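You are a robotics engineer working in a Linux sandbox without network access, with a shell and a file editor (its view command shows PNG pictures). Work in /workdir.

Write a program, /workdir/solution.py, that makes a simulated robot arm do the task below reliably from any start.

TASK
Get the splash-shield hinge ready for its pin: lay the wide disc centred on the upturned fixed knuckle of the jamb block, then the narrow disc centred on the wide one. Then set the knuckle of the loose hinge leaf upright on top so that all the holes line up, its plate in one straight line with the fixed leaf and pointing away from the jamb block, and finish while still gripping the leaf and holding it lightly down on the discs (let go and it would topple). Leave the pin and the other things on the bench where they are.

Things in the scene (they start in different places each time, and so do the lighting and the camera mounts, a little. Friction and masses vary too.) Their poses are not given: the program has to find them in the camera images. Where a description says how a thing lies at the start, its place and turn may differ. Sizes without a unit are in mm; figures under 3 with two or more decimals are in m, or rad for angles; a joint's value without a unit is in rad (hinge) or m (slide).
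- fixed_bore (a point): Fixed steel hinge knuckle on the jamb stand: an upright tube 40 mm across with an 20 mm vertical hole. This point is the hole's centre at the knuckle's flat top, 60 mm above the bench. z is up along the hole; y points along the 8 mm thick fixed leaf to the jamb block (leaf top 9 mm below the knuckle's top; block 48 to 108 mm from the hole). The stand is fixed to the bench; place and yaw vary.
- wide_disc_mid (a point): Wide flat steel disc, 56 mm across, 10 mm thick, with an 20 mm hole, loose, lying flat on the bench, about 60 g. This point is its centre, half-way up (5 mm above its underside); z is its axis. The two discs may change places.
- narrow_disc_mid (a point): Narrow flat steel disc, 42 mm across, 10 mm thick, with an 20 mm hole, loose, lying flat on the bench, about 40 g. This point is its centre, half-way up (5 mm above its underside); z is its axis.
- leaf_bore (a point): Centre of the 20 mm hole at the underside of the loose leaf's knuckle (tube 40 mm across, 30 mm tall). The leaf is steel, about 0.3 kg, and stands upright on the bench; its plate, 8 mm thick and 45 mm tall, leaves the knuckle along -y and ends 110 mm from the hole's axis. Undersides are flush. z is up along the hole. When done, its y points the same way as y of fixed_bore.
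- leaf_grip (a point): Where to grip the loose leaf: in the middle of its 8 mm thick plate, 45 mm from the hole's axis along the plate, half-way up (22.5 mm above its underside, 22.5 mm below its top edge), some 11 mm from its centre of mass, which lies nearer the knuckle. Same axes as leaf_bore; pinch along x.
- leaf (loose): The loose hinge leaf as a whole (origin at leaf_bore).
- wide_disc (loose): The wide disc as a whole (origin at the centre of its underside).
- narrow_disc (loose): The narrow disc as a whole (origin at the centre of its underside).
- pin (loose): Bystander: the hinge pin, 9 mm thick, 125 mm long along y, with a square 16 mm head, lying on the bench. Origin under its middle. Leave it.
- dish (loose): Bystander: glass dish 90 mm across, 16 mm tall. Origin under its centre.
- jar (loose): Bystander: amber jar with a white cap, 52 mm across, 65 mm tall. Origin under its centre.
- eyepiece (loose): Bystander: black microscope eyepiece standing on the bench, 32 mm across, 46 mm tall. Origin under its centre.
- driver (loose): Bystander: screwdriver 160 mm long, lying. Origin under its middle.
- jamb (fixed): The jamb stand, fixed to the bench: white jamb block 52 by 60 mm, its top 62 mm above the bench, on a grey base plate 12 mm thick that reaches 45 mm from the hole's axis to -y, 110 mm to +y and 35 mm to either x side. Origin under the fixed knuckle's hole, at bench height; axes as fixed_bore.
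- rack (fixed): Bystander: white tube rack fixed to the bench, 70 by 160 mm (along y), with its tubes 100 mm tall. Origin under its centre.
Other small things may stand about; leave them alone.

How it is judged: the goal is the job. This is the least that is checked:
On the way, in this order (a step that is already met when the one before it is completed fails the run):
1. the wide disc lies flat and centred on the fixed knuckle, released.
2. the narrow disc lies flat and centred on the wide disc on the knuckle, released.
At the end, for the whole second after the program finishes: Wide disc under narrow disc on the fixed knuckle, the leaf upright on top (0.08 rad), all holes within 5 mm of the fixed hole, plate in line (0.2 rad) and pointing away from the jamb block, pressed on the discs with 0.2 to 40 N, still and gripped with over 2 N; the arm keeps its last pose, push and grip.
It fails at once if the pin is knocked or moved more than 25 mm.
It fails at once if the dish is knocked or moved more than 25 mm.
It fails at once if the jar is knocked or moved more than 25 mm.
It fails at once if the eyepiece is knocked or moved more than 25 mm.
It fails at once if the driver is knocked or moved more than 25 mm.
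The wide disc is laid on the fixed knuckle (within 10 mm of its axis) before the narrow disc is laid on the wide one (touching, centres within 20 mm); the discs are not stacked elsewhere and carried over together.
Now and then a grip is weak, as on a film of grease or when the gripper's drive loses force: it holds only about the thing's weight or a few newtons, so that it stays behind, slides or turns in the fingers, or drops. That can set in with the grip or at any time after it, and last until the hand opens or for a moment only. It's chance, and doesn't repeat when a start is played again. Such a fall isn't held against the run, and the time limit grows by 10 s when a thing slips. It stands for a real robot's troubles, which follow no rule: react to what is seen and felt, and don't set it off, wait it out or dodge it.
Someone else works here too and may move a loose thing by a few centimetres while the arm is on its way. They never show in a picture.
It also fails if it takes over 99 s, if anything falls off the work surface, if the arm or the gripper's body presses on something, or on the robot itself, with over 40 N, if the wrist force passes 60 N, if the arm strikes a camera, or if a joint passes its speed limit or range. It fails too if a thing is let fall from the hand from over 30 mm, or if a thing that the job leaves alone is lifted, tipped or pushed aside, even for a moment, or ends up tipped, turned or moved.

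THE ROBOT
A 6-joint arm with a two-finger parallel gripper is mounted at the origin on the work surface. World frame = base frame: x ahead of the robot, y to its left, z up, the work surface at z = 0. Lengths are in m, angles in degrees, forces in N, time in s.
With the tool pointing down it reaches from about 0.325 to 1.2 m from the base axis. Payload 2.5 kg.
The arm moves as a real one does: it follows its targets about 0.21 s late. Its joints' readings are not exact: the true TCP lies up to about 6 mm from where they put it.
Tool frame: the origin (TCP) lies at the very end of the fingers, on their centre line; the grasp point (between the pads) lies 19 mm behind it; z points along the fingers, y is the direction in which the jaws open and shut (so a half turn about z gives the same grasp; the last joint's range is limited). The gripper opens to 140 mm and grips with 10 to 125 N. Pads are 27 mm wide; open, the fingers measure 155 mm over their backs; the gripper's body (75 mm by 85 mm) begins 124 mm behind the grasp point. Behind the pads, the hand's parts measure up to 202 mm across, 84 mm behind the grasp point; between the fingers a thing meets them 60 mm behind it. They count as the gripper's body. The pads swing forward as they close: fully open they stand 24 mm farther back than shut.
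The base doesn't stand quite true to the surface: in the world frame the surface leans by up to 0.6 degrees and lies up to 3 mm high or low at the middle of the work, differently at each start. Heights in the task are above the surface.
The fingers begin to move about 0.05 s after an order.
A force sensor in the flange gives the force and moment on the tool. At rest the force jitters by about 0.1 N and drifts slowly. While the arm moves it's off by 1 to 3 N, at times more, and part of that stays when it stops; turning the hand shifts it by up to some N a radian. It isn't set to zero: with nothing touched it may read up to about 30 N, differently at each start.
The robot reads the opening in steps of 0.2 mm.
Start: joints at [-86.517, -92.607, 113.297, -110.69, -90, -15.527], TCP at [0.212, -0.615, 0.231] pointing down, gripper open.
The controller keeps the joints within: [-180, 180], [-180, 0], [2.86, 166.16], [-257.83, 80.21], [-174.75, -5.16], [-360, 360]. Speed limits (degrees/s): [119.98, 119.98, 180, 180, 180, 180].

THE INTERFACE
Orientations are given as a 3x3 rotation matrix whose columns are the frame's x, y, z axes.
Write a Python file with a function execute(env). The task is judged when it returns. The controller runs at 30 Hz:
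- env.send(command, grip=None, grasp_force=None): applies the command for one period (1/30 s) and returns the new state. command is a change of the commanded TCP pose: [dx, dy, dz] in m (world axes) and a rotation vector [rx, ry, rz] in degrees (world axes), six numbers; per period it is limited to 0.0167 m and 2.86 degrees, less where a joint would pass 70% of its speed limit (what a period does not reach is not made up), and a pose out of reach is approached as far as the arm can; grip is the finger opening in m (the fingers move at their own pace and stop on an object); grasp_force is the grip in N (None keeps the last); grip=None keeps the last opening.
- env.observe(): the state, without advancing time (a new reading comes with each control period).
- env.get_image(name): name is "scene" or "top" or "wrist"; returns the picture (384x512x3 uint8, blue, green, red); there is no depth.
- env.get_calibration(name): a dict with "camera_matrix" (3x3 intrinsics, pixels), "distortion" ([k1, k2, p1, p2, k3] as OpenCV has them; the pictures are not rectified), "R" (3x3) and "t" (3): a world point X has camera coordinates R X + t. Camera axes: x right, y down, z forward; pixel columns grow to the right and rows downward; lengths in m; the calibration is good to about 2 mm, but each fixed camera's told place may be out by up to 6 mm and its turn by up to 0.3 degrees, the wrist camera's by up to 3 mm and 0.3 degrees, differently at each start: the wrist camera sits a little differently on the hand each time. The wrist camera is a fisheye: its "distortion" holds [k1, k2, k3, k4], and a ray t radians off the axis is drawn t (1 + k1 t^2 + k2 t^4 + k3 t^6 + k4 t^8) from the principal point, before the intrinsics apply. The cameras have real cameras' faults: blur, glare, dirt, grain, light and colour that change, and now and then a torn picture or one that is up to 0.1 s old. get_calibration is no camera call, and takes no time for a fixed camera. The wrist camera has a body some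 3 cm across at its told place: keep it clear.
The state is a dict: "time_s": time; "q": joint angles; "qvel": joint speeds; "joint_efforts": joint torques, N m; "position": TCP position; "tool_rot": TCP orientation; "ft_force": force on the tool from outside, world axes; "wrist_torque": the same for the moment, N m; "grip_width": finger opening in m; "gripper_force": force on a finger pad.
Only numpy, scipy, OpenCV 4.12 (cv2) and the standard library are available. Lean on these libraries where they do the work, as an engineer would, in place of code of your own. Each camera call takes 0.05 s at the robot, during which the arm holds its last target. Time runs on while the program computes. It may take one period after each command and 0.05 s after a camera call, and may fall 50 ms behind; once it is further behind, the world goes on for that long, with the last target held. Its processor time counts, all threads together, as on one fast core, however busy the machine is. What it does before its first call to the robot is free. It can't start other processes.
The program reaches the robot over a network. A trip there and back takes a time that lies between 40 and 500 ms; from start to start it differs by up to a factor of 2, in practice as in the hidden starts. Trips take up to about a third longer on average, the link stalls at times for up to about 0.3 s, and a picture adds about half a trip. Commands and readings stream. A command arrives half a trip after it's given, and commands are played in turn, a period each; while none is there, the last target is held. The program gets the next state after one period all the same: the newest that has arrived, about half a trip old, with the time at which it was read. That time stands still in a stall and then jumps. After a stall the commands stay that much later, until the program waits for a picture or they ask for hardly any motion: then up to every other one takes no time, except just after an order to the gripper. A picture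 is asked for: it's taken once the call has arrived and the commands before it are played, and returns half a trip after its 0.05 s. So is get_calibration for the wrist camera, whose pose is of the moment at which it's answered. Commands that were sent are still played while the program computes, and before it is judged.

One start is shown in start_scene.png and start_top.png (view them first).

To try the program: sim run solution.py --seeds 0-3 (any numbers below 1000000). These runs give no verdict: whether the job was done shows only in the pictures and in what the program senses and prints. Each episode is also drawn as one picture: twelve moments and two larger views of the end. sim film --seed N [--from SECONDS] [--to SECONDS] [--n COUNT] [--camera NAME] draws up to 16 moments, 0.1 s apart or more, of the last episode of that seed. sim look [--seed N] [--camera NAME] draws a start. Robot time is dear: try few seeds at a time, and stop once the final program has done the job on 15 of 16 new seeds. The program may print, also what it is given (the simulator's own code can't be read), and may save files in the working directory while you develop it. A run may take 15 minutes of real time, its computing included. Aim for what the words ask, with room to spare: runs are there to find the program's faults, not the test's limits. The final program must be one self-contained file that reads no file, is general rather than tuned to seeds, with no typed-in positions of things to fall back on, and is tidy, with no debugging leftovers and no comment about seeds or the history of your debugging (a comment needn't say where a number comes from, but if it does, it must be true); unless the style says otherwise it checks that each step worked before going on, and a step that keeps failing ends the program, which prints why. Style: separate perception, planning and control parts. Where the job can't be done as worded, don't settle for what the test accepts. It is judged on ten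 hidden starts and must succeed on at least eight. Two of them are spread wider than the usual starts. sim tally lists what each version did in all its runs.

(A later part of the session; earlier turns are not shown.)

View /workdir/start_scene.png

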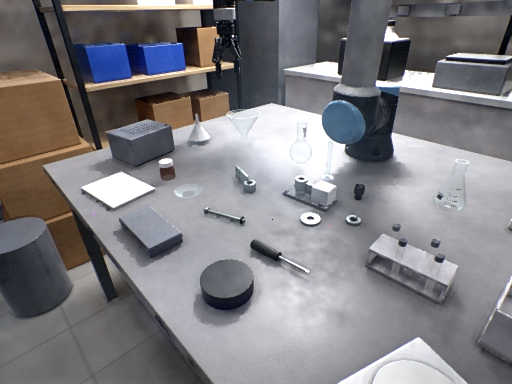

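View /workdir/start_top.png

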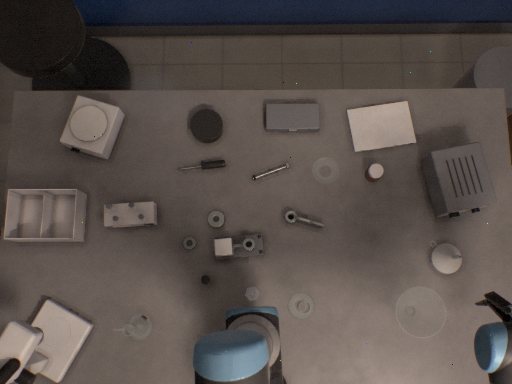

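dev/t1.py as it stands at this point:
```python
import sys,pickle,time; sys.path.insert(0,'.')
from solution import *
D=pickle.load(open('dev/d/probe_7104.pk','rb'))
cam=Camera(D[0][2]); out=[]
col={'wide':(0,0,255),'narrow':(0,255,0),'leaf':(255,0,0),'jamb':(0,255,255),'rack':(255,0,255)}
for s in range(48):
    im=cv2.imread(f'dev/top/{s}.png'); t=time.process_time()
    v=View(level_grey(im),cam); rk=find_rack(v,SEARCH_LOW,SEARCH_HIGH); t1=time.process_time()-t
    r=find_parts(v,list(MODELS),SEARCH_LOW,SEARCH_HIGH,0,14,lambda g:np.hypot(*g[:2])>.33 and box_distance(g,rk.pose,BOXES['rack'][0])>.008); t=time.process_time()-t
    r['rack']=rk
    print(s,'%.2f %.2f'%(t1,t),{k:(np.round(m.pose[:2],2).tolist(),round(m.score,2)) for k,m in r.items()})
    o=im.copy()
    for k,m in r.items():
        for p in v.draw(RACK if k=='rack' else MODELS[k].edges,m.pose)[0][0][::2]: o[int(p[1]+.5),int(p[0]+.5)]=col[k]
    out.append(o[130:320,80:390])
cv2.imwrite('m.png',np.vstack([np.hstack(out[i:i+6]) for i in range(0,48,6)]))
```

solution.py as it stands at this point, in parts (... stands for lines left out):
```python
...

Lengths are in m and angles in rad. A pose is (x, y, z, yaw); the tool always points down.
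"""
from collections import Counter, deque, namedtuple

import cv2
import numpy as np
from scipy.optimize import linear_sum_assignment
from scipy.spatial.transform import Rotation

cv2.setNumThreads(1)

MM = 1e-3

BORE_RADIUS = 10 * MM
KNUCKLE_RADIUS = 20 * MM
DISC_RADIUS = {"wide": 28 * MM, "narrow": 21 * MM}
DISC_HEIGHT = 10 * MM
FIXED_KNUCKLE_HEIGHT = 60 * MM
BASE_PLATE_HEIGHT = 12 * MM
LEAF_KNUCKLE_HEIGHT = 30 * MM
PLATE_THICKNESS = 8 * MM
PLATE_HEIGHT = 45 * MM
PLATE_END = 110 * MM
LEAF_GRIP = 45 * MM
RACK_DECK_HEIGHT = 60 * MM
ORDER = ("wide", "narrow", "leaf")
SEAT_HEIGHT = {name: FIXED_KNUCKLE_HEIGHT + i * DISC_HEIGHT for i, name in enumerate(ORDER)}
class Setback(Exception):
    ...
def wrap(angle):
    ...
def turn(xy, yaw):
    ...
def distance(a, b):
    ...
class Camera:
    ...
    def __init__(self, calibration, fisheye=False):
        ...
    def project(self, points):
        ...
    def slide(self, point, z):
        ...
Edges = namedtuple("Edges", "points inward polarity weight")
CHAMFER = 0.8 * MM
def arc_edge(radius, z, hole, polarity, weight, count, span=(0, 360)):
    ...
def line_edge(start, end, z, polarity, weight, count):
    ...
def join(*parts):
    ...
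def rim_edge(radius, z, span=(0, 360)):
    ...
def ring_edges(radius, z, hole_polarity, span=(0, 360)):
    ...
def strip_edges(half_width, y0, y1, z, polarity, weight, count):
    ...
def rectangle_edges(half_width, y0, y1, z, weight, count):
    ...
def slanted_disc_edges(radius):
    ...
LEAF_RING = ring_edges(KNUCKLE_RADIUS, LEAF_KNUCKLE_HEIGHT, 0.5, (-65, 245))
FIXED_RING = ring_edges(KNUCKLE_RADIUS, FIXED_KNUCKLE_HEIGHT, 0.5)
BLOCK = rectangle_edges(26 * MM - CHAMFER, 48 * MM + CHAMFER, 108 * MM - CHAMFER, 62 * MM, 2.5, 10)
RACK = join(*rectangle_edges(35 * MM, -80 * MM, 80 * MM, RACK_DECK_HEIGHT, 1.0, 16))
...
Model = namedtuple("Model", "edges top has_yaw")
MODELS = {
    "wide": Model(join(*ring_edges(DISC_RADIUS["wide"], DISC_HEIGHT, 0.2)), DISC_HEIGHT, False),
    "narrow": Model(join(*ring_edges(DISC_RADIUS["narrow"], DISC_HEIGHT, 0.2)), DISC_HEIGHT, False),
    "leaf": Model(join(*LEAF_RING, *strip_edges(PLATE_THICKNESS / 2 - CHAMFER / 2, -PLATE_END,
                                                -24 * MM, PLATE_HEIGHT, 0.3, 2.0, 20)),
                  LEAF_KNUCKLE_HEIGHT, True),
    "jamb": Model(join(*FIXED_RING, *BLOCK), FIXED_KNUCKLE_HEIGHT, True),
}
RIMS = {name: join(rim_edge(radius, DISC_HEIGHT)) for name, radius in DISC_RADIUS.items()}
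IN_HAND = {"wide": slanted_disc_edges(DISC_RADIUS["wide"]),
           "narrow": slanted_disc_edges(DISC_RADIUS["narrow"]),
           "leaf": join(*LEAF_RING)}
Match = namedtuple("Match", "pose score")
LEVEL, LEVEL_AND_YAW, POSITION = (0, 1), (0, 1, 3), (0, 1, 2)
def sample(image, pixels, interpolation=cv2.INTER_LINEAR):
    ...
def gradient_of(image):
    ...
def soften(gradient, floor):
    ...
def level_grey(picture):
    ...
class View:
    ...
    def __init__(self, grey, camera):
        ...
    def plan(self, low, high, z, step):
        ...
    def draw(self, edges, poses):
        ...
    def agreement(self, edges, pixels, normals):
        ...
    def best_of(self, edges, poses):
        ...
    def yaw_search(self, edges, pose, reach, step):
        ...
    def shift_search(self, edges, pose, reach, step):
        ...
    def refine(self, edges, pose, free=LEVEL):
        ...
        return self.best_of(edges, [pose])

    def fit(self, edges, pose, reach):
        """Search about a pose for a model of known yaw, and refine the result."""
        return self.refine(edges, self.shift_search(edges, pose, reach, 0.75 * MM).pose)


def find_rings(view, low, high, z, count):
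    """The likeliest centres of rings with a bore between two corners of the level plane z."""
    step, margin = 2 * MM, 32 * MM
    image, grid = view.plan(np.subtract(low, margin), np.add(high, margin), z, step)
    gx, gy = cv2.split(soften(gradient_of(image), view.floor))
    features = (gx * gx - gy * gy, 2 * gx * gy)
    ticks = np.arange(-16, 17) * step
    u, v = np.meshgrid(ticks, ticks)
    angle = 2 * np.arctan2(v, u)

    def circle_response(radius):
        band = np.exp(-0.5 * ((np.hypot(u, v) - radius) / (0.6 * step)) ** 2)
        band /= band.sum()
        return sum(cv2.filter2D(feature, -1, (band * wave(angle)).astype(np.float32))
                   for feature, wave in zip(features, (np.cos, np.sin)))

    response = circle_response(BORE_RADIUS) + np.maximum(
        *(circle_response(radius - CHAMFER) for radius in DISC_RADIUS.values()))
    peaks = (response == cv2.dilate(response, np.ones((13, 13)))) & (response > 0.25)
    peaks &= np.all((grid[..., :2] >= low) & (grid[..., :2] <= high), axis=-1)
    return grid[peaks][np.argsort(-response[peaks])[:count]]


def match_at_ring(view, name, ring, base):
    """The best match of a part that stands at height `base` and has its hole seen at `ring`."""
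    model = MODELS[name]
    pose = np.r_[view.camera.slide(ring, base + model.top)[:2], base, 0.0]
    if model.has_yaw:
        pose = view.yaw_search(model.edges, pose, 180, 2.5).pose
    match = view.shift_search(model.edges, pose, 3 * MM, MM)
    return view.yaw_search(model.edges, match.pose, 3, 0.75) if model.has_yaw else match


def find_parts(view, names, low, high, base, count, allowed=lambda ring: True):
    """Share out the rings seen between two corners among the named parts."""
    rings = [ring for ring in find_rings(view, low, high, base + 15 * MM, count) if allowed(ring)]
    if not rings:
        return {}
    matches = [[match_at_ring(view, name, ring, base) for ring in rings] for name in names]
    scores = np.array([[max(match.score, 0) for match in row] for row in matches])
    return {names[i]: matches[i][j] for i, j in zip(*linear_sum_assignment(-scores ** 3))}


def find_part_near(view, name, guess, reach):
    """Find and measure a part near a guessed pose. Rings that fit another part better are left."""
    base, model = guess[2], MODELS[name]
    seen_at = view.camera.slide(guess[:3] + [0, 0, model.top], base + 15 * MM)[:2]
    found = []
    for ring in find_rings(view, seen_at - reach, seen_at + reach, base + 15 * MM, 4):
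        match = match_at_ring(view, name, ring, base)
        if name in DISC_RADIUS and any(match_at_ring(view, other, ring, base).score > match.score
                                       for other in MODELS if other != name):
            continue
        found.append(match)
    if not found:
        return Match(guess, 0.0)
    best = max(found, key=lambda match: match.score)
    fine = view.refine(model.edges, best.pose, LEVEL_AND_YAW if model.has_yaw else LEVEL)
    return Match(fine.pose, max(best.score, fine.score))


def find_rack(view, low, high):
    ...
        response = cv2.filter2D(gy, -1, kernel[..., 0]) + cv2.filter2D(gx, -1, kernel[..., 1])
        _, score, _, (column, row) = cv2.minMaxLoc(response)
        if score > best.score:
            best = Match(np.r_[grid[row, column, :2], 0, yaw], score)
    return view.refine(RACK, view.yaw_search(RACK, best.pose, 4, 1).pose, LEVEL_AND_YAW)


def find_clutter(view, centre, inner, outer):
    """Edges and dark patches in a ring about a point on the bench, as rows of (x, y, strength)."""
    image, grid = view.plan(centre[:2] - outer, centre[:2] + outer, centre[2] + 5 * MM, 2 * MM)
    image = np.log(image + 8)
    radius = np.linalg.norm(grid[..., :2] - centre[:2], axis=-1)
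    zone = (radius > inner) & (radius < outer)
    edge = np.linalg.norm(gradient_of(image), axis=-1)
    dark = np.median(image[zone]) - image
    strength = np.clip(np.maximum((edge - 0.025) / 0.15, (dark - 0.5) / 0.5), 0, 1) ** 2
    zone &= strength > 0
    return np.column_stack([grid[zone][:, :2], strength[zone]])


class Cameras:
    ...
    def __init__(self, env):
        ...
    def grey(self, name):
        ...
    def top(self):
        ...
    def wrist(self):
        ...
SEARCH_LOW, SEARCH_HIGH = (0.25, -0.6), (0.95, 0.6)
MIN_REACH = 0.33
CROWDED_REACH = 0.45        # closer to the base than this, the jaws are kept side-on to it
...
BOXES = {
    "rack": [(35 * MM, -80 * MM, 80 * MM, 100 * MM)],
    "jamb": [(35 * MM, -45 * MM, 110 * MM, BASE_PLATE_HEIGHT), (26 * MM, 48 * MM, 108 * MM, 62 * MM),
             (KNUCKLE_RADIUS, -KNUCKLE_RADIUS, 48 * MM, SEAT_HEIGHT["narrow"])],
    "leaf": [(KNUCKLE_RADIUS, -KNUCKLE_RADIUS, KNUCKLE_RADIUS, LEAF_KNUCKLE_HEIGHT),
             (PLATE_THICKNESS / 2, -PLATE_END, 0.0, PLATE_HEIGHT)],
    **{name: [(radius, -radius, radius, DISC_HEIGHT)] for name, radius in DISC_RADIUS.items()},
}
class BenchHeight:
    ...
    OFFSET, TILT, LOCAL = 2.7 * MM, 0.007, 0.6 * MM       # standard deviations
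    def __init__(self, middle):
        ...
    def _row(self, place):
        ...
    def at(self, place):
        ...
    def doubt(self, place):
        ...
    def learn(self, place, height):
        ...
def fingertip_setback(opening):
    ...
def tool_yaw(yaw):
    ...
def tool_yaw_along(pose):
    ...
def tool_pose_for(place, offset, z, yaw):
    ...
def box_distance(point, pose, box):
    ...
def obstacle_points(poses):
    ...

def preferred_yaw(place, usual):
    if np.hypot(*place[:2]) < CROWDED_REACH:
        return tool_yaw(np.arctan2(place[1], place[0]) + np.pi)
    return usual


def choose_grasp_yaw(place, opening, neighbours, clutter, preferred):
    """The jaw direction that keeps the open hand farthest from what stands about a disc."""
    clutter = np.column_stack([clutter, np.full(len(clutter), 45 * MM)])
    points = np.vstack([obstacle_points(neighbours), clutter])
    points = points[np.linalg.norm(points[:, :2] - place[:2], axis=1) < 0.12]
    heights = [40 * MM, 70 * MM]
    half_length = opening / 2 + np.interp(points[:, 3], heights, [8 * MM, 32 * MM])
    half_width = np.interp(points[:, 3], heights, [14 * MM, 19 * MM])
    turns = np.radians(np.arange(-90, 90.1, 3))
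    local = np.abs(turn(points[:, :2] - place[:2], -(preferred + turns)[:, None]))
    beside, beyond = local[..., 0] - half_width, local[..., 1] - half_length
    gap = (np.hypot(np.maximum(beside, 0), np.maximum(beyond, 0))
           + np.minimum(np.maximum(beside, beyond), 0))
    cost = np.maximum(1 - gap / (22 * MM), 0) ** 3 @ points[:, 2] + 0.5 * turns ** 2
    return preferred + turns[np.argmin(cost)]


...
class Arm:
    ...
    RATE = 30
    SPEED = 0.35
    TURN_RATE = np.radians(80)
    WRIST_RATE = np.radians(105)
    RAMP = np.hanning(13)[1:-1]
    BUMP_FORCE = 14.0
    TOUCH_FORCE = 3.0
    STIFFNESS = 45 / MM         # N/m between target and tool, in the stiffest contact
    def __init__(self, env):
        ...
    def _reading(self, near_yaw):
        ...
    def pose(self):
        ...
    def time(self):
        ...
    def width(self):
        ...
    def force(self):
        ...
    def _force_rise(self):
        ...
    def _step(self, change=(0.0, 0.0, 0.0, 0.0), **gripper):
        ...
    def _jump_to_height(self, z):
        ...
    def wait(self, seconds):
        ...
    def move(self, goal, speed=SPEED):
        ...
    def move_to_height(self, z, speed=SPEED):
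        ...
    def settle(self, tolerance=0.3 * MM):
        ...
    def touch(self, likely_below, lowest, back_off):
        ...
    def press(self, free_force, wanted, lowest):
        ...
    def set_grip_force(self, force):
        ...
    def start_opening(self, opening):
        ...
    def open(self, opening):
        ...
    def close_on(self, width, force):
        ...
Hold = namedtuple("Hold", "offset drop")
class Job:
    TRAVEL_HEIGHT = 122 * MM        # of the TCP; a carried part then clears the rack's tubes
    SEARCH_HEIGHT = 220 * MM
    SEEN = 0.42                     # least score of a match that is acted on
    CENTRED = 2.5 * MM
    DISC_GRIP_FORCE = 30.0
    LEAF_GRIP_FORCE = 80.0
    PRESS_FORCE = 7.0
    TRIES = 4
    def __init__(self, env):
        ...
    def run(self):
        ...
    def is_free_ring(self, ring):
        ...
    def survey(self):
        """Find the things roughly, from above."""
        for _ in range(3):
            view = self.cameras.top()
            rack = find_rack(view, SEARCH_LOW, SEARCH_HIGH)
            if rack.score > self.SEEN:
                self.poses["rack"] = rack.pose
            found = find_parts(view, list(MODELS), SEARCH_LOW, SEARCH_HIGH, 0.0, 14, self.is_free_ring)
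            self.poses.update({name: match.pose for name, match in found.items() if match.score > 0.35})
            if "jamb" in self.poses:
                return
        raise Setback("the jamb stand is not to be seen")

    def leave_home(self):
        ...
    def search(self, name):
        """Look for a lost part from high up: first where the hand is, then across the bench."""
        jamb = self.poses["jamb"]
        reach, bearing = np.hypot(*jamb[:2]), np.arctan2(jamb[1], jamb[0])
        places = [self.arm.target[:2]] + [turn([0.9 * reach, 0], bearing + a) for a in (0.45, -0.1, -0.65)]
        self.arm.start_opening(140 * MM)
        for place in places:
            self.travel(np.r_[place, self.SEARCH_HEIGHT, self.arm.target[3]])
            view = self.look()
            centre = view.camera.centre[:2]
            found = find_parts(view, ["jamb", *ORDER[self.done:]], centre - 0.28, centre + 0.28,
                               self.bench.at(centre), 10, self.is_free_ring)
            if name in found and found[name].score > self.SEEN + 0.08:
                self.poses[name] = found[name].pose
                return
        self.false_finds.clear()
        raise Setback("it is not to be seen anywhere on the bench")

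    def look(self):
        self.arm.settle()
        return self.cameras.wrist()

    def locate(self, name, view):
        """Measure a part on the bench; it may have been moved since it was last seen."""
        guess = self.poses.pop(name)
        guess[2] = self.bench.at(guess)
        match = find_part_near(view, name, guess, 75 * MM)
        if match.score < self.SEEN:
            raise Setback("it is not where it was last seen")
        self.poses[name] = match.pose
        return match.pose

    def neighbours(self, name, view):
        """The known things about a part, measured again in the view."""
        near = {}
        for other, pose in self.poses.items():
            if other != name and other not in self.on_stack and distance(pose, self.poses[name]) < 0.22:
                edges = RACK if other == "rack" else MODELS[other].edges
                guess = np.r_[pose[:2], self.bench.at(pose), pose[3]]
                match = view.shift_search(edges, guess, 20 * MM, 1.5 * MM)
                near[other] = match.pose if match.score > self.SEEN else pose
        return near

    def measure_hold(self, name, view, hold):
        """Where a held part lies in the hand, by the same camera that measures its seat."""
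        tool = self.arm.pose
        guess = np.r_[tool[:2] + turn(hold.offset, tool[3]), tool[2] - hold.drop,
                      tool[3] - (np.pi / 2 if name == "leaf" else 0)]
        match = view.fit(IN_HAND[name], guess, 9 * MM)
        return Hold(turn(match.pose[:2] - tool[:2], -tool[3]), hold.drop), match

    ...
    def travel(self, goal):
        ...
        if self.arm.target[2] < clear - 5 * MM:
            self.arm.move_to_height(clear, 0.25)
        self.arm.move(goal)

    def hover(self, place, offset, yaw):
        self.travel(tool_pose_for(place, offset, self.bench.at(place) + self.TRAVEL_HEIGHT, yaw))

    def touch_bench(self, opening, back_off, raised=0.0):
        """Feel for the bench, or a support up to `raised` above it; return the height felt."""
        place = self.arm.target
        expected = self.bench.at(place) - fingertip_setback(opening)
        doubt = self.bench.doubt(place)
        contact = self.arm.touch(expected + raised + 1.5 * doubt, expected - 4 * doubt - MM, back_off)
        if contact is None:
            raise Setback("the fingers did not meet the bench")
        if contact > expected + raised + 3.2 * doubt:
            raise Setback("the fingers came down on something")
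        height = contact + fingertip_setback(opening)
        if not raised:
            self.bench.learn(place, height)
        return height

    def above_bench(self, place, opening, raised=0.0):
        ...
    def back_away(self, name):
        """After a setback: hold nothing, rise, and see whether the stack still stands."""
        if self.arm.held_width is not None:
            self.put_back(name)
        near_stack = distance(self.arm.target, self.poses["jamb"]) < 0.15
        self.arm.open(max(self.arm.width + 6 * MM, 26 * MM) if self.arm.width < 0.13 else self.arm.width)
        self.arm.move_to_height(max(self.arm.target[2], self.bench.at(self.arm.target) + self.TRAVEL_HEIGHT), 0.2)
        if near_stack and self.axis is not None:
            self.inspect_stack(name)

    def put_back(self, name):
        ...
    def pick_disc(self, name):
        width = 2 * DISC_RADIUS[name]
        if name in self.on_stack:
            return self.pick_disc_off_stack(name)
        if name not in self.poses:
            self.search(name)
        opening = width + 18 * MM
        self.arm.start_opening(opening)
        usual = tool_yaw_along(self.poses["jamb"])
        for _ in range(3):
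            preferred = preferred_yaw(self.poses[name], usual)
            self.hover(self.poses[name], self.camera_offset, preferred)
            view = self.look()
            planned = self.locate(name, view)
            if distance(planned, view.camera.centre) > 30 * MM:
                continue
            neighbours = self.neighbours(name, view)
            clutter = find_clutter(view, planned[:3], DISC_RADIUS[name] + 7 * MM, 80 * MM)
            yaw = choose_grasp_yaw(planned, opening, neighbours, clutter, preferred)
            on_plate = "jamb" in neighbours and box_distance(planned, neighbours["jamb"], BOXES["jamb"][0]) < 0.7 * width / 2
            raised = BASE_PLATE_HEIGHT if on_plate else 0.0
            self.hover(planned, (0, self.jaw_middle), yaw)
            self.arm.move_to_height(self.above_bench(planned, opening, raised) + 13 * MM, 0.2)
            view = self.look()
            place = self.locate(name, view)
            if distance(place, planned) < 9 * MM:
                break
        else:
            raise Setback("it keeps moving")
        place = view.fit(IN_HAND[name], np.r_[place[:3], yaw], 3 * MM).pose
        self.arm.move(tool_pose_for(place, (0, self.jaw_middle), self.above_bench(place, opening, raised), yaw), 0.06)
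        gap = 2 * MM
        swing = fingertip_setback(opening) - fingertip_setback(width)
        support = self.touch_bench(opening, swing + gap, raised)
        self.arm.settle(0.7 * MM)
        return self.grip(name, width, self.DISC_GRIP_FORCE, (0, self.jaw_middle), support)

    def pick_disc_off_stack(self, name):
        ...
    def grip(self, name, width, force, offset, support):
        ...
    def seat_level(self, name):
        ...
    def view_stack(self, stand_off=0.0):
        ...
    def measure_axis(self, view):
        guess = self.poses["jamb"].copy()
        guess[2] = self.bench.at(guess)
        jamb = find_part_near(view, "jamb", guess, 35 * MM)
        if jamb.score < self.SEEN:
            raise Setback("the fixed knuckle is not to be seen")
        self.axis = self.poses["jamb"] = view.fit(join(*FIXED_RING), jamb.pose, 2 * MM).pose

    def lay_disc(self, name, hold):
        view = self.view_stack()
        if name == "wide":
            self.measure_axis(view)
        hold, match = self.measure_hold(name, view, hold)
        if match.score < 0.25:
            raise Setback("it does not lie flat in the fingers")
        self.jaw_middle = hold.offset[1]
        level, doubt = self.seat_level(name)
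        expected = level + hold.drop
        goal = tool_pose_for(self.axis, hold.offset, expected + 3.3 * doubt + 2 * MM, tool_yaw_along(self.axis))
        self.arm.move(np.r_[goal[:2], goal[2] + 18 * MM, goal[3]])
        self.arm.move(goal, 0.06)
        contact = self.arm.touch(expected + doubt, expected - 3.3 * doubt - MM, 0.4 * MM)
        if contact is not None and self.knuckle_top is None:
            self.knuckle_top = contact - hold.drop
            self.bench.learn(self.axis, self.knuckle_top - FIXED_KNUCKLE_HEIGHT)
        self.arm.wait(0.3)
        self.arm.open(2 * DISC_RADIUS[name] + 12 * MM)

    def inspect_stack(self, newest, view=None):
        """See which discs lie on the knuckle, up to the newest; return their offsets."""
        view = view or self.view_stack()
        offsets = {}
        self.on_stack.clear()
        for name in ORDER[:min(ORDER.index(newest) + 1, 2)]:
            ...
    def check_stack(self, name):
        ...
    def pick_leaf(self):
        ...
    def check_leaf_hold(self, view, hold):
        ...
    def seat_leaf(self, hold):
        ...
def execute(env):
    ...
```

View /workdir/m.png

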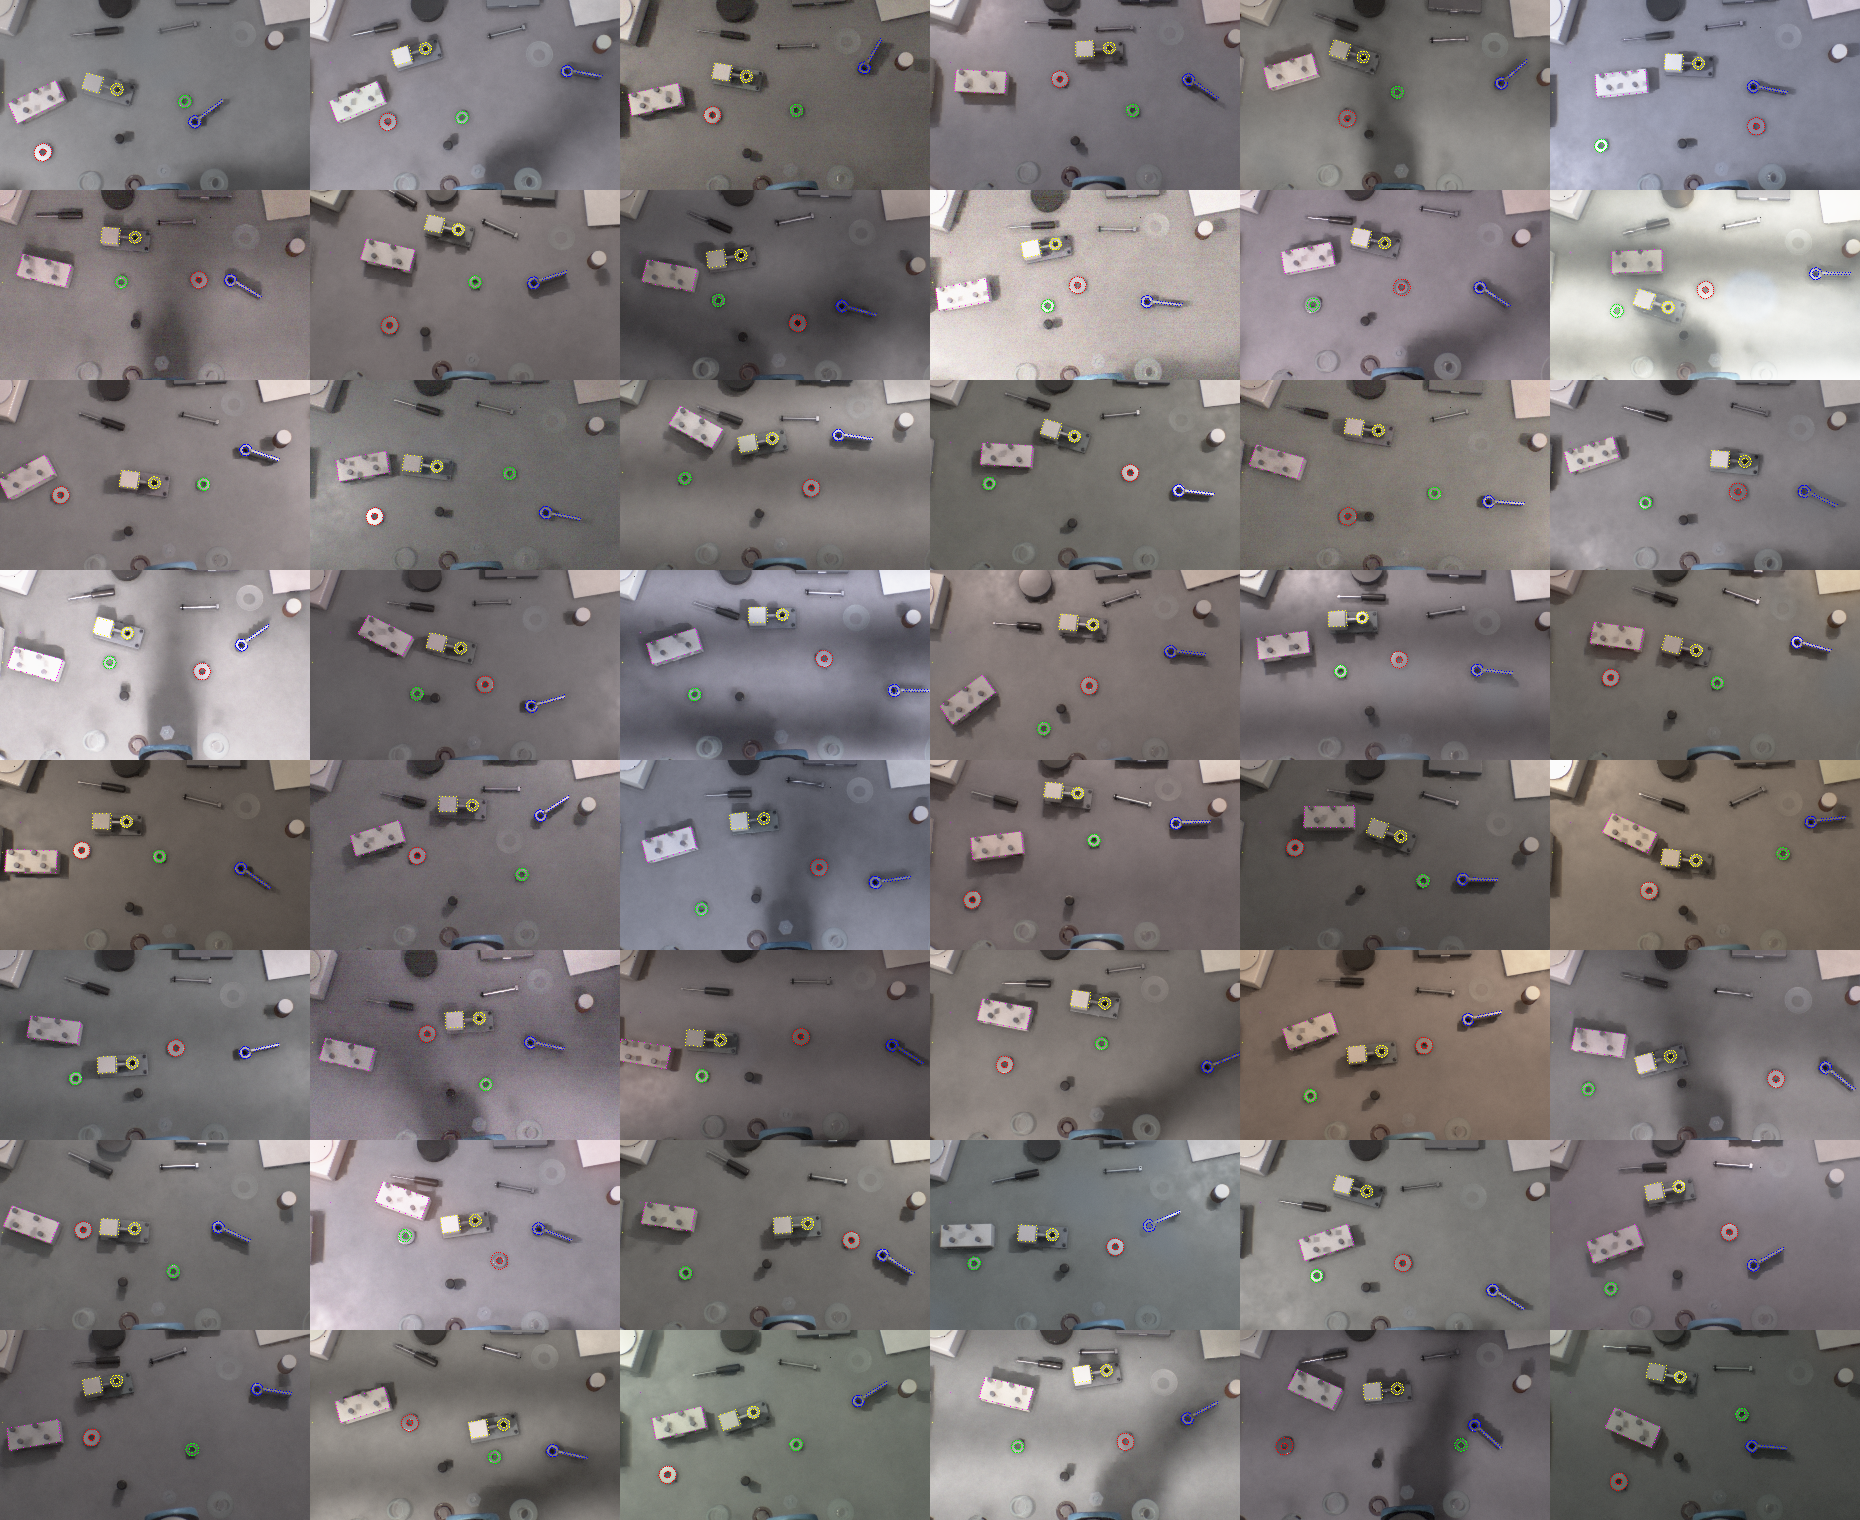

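```bash
cd /workdir; cat > dev/ed.py <<'E'
def sub(a,b,f='solution.py'):
    s=open(f).read(); assert s.count(a)==1,(s.count(a),a); open(f,'w').write(s.replace(a,b))
def between(a,b,new,f='solution.py'):
    s=open(f).read(); assert s.count(a)==1,(s.count(a),a); i=s.index(a); j=s.index(b,i); open(f,'w').write(s[:i]+new+s[j:])
E
cat > dev/e1.py <<'E'
from ed import *
sub("from scipy.optimize import linear_sum_assignment\nfrom scipy.spatial.transform import Rotation\n","from scipy import fft\nfrom scipy.optimize import linear_sum_assignment\n")
sub('''RIMS = {''','''# From afar, a disc's face stands out against the shadow around it.
DISTANT_MODELS = {**MODELS, **{
    name: Model(join(arc_edge(BORE_RADIUS, DISC_HEIGHT, True, 0.4, 1.0, 24),
                     arc_edge(radius - CHAMFER / 2, DISC_HEIGHT, False, 0.35, 1.4, 48)),
                DISC_HEIGHT, False) for name, radius in DISC_RADIUS.items()}}
RIMS = {''')
between("def match_at_ring(","def find_clutter",'''def match_at_ring(view, model, ring, base):
    """The best match of a part that stands at height `base` and has its hole seen at `ring`."""
    pose = np.r_[view.camera.slide(ring, base + model.top)[:2], base, 0.0]
    if model.has_yaw:
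        pose = view.yaw_search(model.edges, pose, 180, 3).pose
    match = view.shift_search(model.edges, pose, 3 * MM, MM)
    return view.yaw_search(model.edges, match.pose, 3, 0.75) if model.has_yaw else match


def find_parts(view, models, low, high, base, allowed):
    """Share out the allowed rings seen between two corners among the parts in `models`."""
    rings = [ring for ring in find_rings(view, low, high, base + 15 * MM) if allowed(ring)][:8]
    if not rings:
        return {}
    names = list(models)
    matches = [[match_at_ring(view, models[name], ring, base) for ring in rings] for name in names]
    scores = np.array([[max(match.score, 0) for match in row] for row in matches])
    return {names[i]: matches[i][j] for i, j in zip(*linear_sum_assignment(-scores ** 3))}


def find_part_near(view, names, guess, reach, taken=()):
    """Which of the named parts lies near a guessed pose, and its match; `taken` holes are left."""
    plane = guess[2] + 15 * MM
    centre = view.camera.slide(guess[:3] + [0, 0, MODELS[names[0]].top], plane)[:2]
    taken = [view.camera.slide(hole, plane) for hole in taken]
    rings = [ring for ring in find_rings(view, centre - reach, centre + reach, plane)
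             if all(distance(ring, hole) > 24 * MM for hole in taken)][:3]
    found = [(name, match_at_ring(view, MODELS[name], ring, guess[2]))
             for ring in rings for name in names]
    if not found:
        return names[0], Match(guess, 0.0)
    name, match = max(found, key=lambda item: item[1].score - 1.5 * distance(item[1].pose, guess))
    model = MODELS[name]
    fine = view.refine(model.edges, match.pose, LEVEL_AND_YAW if model.has_yaw else LEVEL)
    return name, Match(fine.pose, max(match.score, fine.score))


def find_rack(view, low, high):
    """The tube rack's white deck between two corners."""
    step = 6 * MM
    image, grid = view.plan(low, high, RACK_DECK_HEIGHT, step)
    gy, gx = cv2.split(soften(gradient_of(cv2.GaussianBlur(image, (0, 0), 0.8)), view.floor))
    shape = [fft.next_fast_len(size + 16) for size in image.shape]
    spectrum = fft.fft2(gx + 1j * gy, shape)
    found = []
    for yaw in np.radians(np.arange(-90, 90, 6)):
        cells = np.round(turn(RACK.points[:, :2], yaw) / step).astype(int)
        kernel = np.zeros(shape, np.complex64)
        np.add.at(kernel, tuple(cells.T), turn(RACK.inward, yaw) @ [1, 1j] * RACK.weight)
        response = fft.ifft2(spectrum * fft.fft2(kernel).conj()).real[:len(grid), :grid.shape[1]]
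        _, score, _, (column, row) = cv2.minMaxLoc(np.ascontiguousarray(response))
        found.append(Match(np.r_[grid[row, column, :2], 0, yaw], score))
    found.sort(key=lambda match: -match.score)
    fits = [view.refine(RACK, view.shift_search(RACK, match.pose, step, 2 * MM).pose, LEVEL_AND_YAW)
            for match in found[:6]]
    return max(fits, key=lambda match: match.score)


''')
sub("def find_rings(view, low, high, z, count):","def find_rings(view, low, high, z):")
sub("The likeliest centres of rings with a bore between two corners of the level plane z.","Centres of rings with a bore between two corners of the level plane z, likeliest first.")
sub("np.argsort(-response[peaks])[:count]]","np.argsort(-response[peaks])]")
sub("find_parts(view, list(MODELS), SEARCH_LOW, SEARCH_HIGH, 0.0, 14, self.is_free_ring)","find_parts(view, DISTANT_MODELS, SEARCH_LOW, SEARCH_HIGH, 0.0, self.is_free_ring)")
sub('''find_parts(view, ["jamb", *ORDER[self.done:]], centre - 0.28, centre + 0.28,
                               self.bench.at(centre), 10, self.is_free_ring)''','''find_parts(view, {other: MODELS[other] for other in ("jamb", *ORDER[self.done:])},
                               centre - 0.28, centre + 0.28, self.bench.at(centre), self.is_free_ring)''')
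between("    def locate(self","    def neighbours",'''    def locate(self, name, view):
        """Measure a part on the bench; it may have been moved, or taken for the other disc."""
        guess = self.poses.pop(name)
        guess[2] = self.bench.at(guess)
        lookalikes = [name] + (["narrow"] if name == "wide" and "narrow" not in self.on_stack else [])
        taken = [np.r_[pose[:2], pose[2] + MODELS[other].top]
                 for other, pose in self.poses.items() if other in MODELS]
        seen, match = find_part_near(view, lookalikes, guess, 75 * MM, taken)
        if match.score < self.SEEN:
            raise Setback("it is not where it was last seen")
        if seen != name and seen in self.poses:
            self.poses[name] = self.poses[seen]
        self.poses[seen] = match.pose
        if seen != name:
            raise Setback("the other disc lies there")
        return match.pose

''')
sub('jamb = find_part_near(view, "jamb", guess, 35 * MM)','_, jamb = find_part_near(view, ["jamb"], guess, 35 * MM)')
E
PYTHONPATH=dev python3 dev/e1.py; sed -i 's/find_parts(v,list(MODELS),SEARCH_LOW,SEARCH_HIGH,0,14,/find_parts(v,DISTANT_MODELS,SEARCH_LOW,SEARCH_HIGH,0,/' dev/t1.py; python3 dev/t1.py | awk 'NR<4||NR==11||NR==18||NR==38||NR==40||NR==47||NR==44||NR==5||NR==17'
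cat >> dev/wrap.py <<'E'
def _trace(cls,n):
    f=getattr(cls,n) if cls else globals()[n]
    def g(*a,**k):
        t0=_R.t; c=_time.process_time()
        r=f(*a,**k)
        def fm(x):
            if isinstance(x,Match): return 'M(%s %.2f)'%(fm(x.pose),x.score)
            if isinstance(x,np.ndarray): return str(np.round(x*1e3,1)) if x.size!=4 else '[%.1f %.1f %.1f %.1fd]'%(*(x[:3]*1e3),np.degrees(x[3]))
            if isinstance(x,float): return '%.4f'%x
            if isinstance(x,tuple): return '('+' '.join(map(fm,x))+')'
            if isinstance(x,dict): return ' '.join(k+':'+fm(v) for k,v in x.items())
            return str(x)
        print('%.1f-%.1f %s %s -> %s'%(t0,_R.t,n,' '.join(fm(x) for x in a[1:] if isinstance(x,(str,float))),fm(r)))
        _R.log.append(('t',n,t0,_R.t,fm(r)))
        return r
    if cls: setattr(cls,n,g)
    else: globals()[n]=g
if 'Job' in globals():
    for n in ('find_parts','find_part_near','choose_grasp_yaw'): _trace(None,n)
    for n in ('touch','press'): _trace(Arm,n)
    for n in ('measure_hold','inspect_stack','touch_bench'): _trace(Job,n)
    _fit=View.fit
    def _f(s,e,p,r):
        m=_fit(s,e,p,r)
        if any(e is x for x in RIMS.values()) or r<0.0025: print('     fit',np.round(m.pose[:3]*1e3,1),round(m.score,2))
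        return m
    View.fit=_f
    _run=Job.run
    def _r(s):
        _run(s); t=s.arm.time; f=[]
        for i in range(4): f.append(round(s.arm.force(),1)); s.arm.wait(0.33)
        print('END %.1f'%t,f,s.arm.state['gripper_force'],s.arm.width)
        for c in ('scene','top','wrist'): _R.get_image(c)
        _R.get_calibration('scene')
    Job.run=_r
E
cat > dev/go.sh <<'E'
cd /workdir; cat solution.py dev/wrap.py > dev/traced.py; sim run dev/traced.py --seeds $1 | tee -a dev/all.txt
E
sh dev/go.sh 0
```

```text
0 0.05 1.06 {'wide': ([0.37, 0.4], 0.95), 'narrow': ([0.52, -0.05], 0.84), 'leaf': ([0.46, -0.08], 0.87), 'jamb': ([0.56, 0.16], 0.85), 'rack': ([0.53, 0.41], 0.91)}
1 0.04 0.77 {'wide': ([0.47, 0.29], 0.9), 'narrow': ([0.48, 0.05], 0.88), 'leaf': ([0.61, -0.29], 0.9), 'jamb': ([0.69, 0.17], 0.9), 'rack': ([0.53, 0.38], 0.92)}
2 0.05 0.89 {'wide': ([0.49, 0.24], 0.92), 'narrow': ([0.5, -0.02], 0.81), 'leaf': ([0.63, -0.24], 0.84), 'jamb': ([0.6, 0.13], 0.88), 'rack': ([0.53, 0.42], 0.94)}
4 0.04 0.90 {'wide': ([0.48, 0.2], 0.66), 'narrow': ([0.56, 0.04], 0.77), 'leaf': ([0.58, -0.3], 0.83), 'jamb': ([0.66, 0.14], 0.89), 'rack': ([0.62, 0.37], 0.97)}
10 0.05 0.66 {'wide': ([0.49, 0.31], 0.72), 'narrow': ([0.54, 0.03], 0.61), 'leaf': ([0.53, -0.23], 0.87), 'jamb': ([0.68, 0.07], 0.88), 'rack': ([0.63, 0.32], 0.93)}
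16 0.05 0.81 {'wide': ([0.42, 0.19], 0.69), 'narrow': ([0.49, -0.08], 0.82), 'leaf': ([0.45, -0.25], 0.89), 'jamb': ([0.68, 0.09], 0.92), 'rack': ([0.59, 0.41], 0.92)}
17 0.04 0.81 {'wide': ([0.49, -0.06], 0.57), 'narrow': ([0.46, 0.23], 0.89), 'leaf': ([0.49, -0.27], 0.73), 'jamb': ([0.58, -0.08], 0.82), 'rack': ([0.61, 0.4], 0.89)}
37 0.06 1.11 {'wide': ([0.55, 0.23], 0.77), 'narrow': ([0.46, -0.06], 0.62), 'leaf': ([0.56, -0.19], 0.78), 'jamb': ([0.59, 0.01], 0.85), 'rack': ([0.66, 0.24], 0.93)}
39 0.06 0.82 {'wide': ([0.51, -0.05], 0.96), 'narrow': ([0.46, 0.4], 0.93), 'leaf': ([0.57, -0.16], 0.9), 'jamb': ([0.54, 0.14], 0.93), 'rack': ([0.55, 0.41], 0.91)}
43 0.05 0.89 {'wide': ([0.56, 0.22], 0.74), 'narrow': ([0.44, -0.05], 0.77), 'leaf': ([0.46, -0.23], 0.9), 'jamb': ([0.54, -0.08], 0.8), 'rack': ([0.61, 0.36], 0.95)}
46 0.05 1.18 {'wide': ([0.49, 0.4], 0.46), 'narrow': ([0.48, -0.17], 0.7), 'leaf': ([0.54, -0.21], 0.81), 'jamb': ([0.66, 0.03], 0.85), 'rack': ([0.66, 0.29], 0.97)}
seed 0: ran (64.69 s, 1.87 s of it while the program computed)
  peaks (forces smoothed over 0.04 s; joint_speed as a share of its limit): {'wrist_N': 17.48, 'joint_speed': 0.39}
  printed:
    0.0-0.0 find_parts 0.0000 -> wide:M([373.2 399.4 0.0 0.0d] 0.95) narrow:M([524.7 -52.1 0.0 0.0d] 0.83) leaf:M([455.4 -81.4 0.0 36.0d] 0.88) jamb:M([560.1 160.5 0.0 -16.5d] 0.85)
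    5.6-5.6 find_part_near 0.0750 -> (wide M([362.7 394.2 0.0 0.0d] 0.85))
    5.6-5.6 choose_grasp_yaw 0.0740 1.2828 -> 1.7017
    7.9-7.9 find_part_near 0.0750 -> (wide M([364.1 392.6 0.0 0.0d] 0.77))
    8.4-12.0 touch 0.0012 -0.0231 0.0046 -> -0.0019
    8.4-12.0 touch_bench 0.0740 0.0046 0.0000 -> 0.0033
    15.9-15.9 find_part_near 0.0350 -> (jamb M([550.7 159.8 2.0 -16.0d] 0.79))
         fit [550.5 158.7   2. ] 0.79
    15.9-15.9 measure_hold wide -> (([ 1.1 -0.5] -0.0006) M([553.2 91.2 124.5 73.5d] 0.56))
    17.1-19.4 touch 0.0629 0.0553 0.0004 -> 0.0614
         fit [550.4 159.8  62. ] 0.74
    19.9-21.8 inspect_stack wide -> wide:0.0011
    23.6-23.6 find_part_near 0.0750 -> (narrow M([516.7 -50.0 1.3 0.0d] 0.84))
    23.6-23.6 choose_grasp_yaw 0.0600 1.2922 -> 1.3446
    25.9-25.9 find_part_near 0.0750 -> (narrow M([517.0 -50.2 1.4 0.0d] 0.87))
    26.4-29.0 touch 0.0005 -0.0086 0.0039 -> -0.0025
    26.4-29.0 touch_bench 0.0600 0.0039 0.0000 -> 0.0006
    32.5-32.5 measure_hold narrow -> (([ 0.6 -0.5] 0.0008) M([544.1 88.4 123.0 74.0d] 0.56))
    33.7-35.4 touch 0.0735 0.0695 0.0004 -> 0.0726
         fit [545.9 162.1  62. ] 0.26
    35.9-37.8 inspect_stack narrow -> 
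    37.5 s, narrow: it is not on the stack
         fit [547.2 161.8  62. ] 0.26
    38.0-38.2 inspect_stack narrow -> 
    39.1-39.1 find_part_near 0.0750 -> (narrow M([576.2 195.8 1.9 0.0d] 0.46))
    38.8 s, wide: the other disc lies there
         fit [546.4 161.7  62. ] 0.27
    39.2-40.0 inspect_stack wide -> 
    41.5-41.5 find_parts 0.0019 -> jamb:M([548.7 161.7 1.9 -17.2d] 0.81) wide:M([567.6 117.3 1.9 0.0d] 0.34) narrow:M([444.2 -90.2 1.9 0.0d] 0.77) leaf:M([548.5 202.2 1.9 36.0d] 0.38)
    43.7-43.7 find_parts 0.0033 -> jamb:M([585.0 638.1 3.3 116.2d] 0.39) wide:M([395.0 159.7 3.3 0.0d] 0.38) narrow:M([399.0 135.4 3.3 0.0d] 0.42) leaf:M([645.6 610.5 3.3 177.8d] 0.58)
    45.8-45.8 find_parts 0.0019 -> jamb:M([550.9 160.6 1.9 -15.0d] 0.85) wide:M([567.7 112.7 1.9 0.0d] 0.45) narrow:M([445.3 -90.7 1.9 0.0d] 0.81) leaf:M([518.9 129.3 1.9 170.2d] 0.37)
    47.9-47.9 find_parts 0.0004 -> jamb:M([677.7 -308.3 0.4 -27.7d] 0.34) wide:M([569.7 121.2 0.4 0.0d] 0.35) narrow:M([754.9 161.6 0.4 0.0d] 0.38) leaf:M([448.2 -78.9 0.4 35.2d] 0.87)
    47.6 s, wide: it is not to be seen anywhere on the bench
    48.3-48.3 find_parts 0.0004 -> jamb:M([677.7 -308.3 0.4 -27.7d] 0.37) wide:M([569.7 121.2 0.4 0.0d] 0.33) narrow:M([730.6 -239.0 0.4 0.0d] 0.44) leaf:M([448.2 -78.9 0.4 36.0d] 0.88)
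    51.2-51.2 find_parts 0.0033 -> jamb:M([483.3 567.8 3.3 -68.2d] 0.31) wide:M([394.9 159.7 3.3 0.0d] 0.38) narrow:M([399.0 135.4 3.3 0.0d] 0.43) leaf:M([598.3 655.8 3.3 -91.5d] 0.51)
    53.3-53.3 find_parts 0.0019 -> jamb:M([550.9 160.6 1.9 -15.0d] 0.85) wide:M([567.7 112.7 1.9 0.0d] 0.44) narrow:M([445.3 -90.7 1.9 0.0d] 0.80) leaf:M([518.9 131.3 1.9 171.0d] 0.37)
    55.4-55.4 find_parts 0.0004 -> jamb:M([725.0 132.6 0.4 -33.8d] 0.37) wide:M([569.7 121.2 0.4 0.0d] 0.35) narrow:M([733.6 -360.4 0.4 0.0d] 0.38) leaf:M([448.2 -78.9 0.4 35.2d] 0.87)
    55.1 s, wide: it is not to be seen anywhere on the bench
    55.9-55.9 find_parts 0.0004 -> jamb:M([677.7 -308.3 0.4 -27.0d] 0.35) wide:M([570.7 121.2 0.4 0.0d] 0.34) narrow:M([730.6 -238.0 0.4 0.0d] 0.46) leaf:M([448.2 -78.9 0.4 36.0d] 0.88)
    58.7-58.7 find_parts 0.0033 -> jamb:M([584.0 638.1 3.3 116.2d] 0.40) wide:M([395.0 159.7 3.3 0.0d] 0.36) narrow:M([399.0 135.4 3.3 0.0d] 0.41) leaf:M([645.6 610.5 3.3 177.8d] 0.61)
    60.9-60.9 find_parts 0.0019 -> jamb:M([549.1 161.4 1.9 -16.5d] 0.82) wide:M([567.7 113.7 1.9 0.0d] 0.45) narrow:M([445.3 -90.7 1.9 0.0d] 0.80) leaf:M([518.9 129.3 1.9 171.0d] 0.38)
    63.0-63.0 find_parts 0.0004 -> jamb:M([726.0 132.6 0.4 -33.8d] 0.36) wide:M([570.7 120.2 0.4 0.0d] 0.35) narrow:M([733.6 -360.4 0.4 0.0d] 0.38) leaf:M([448.2 -78.9 0.4 35.2d] 0.87)
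    62.7 s, wide: it is not to be seen anywhere on the bench
    Gave up: the wide part failed 4 times; last, it is not to be seen anywhere on the bench
    log dev/d/run_2171515.pk
seed 0 drawn, picture: /workdir/pics/film_3_0.png
1 run
```

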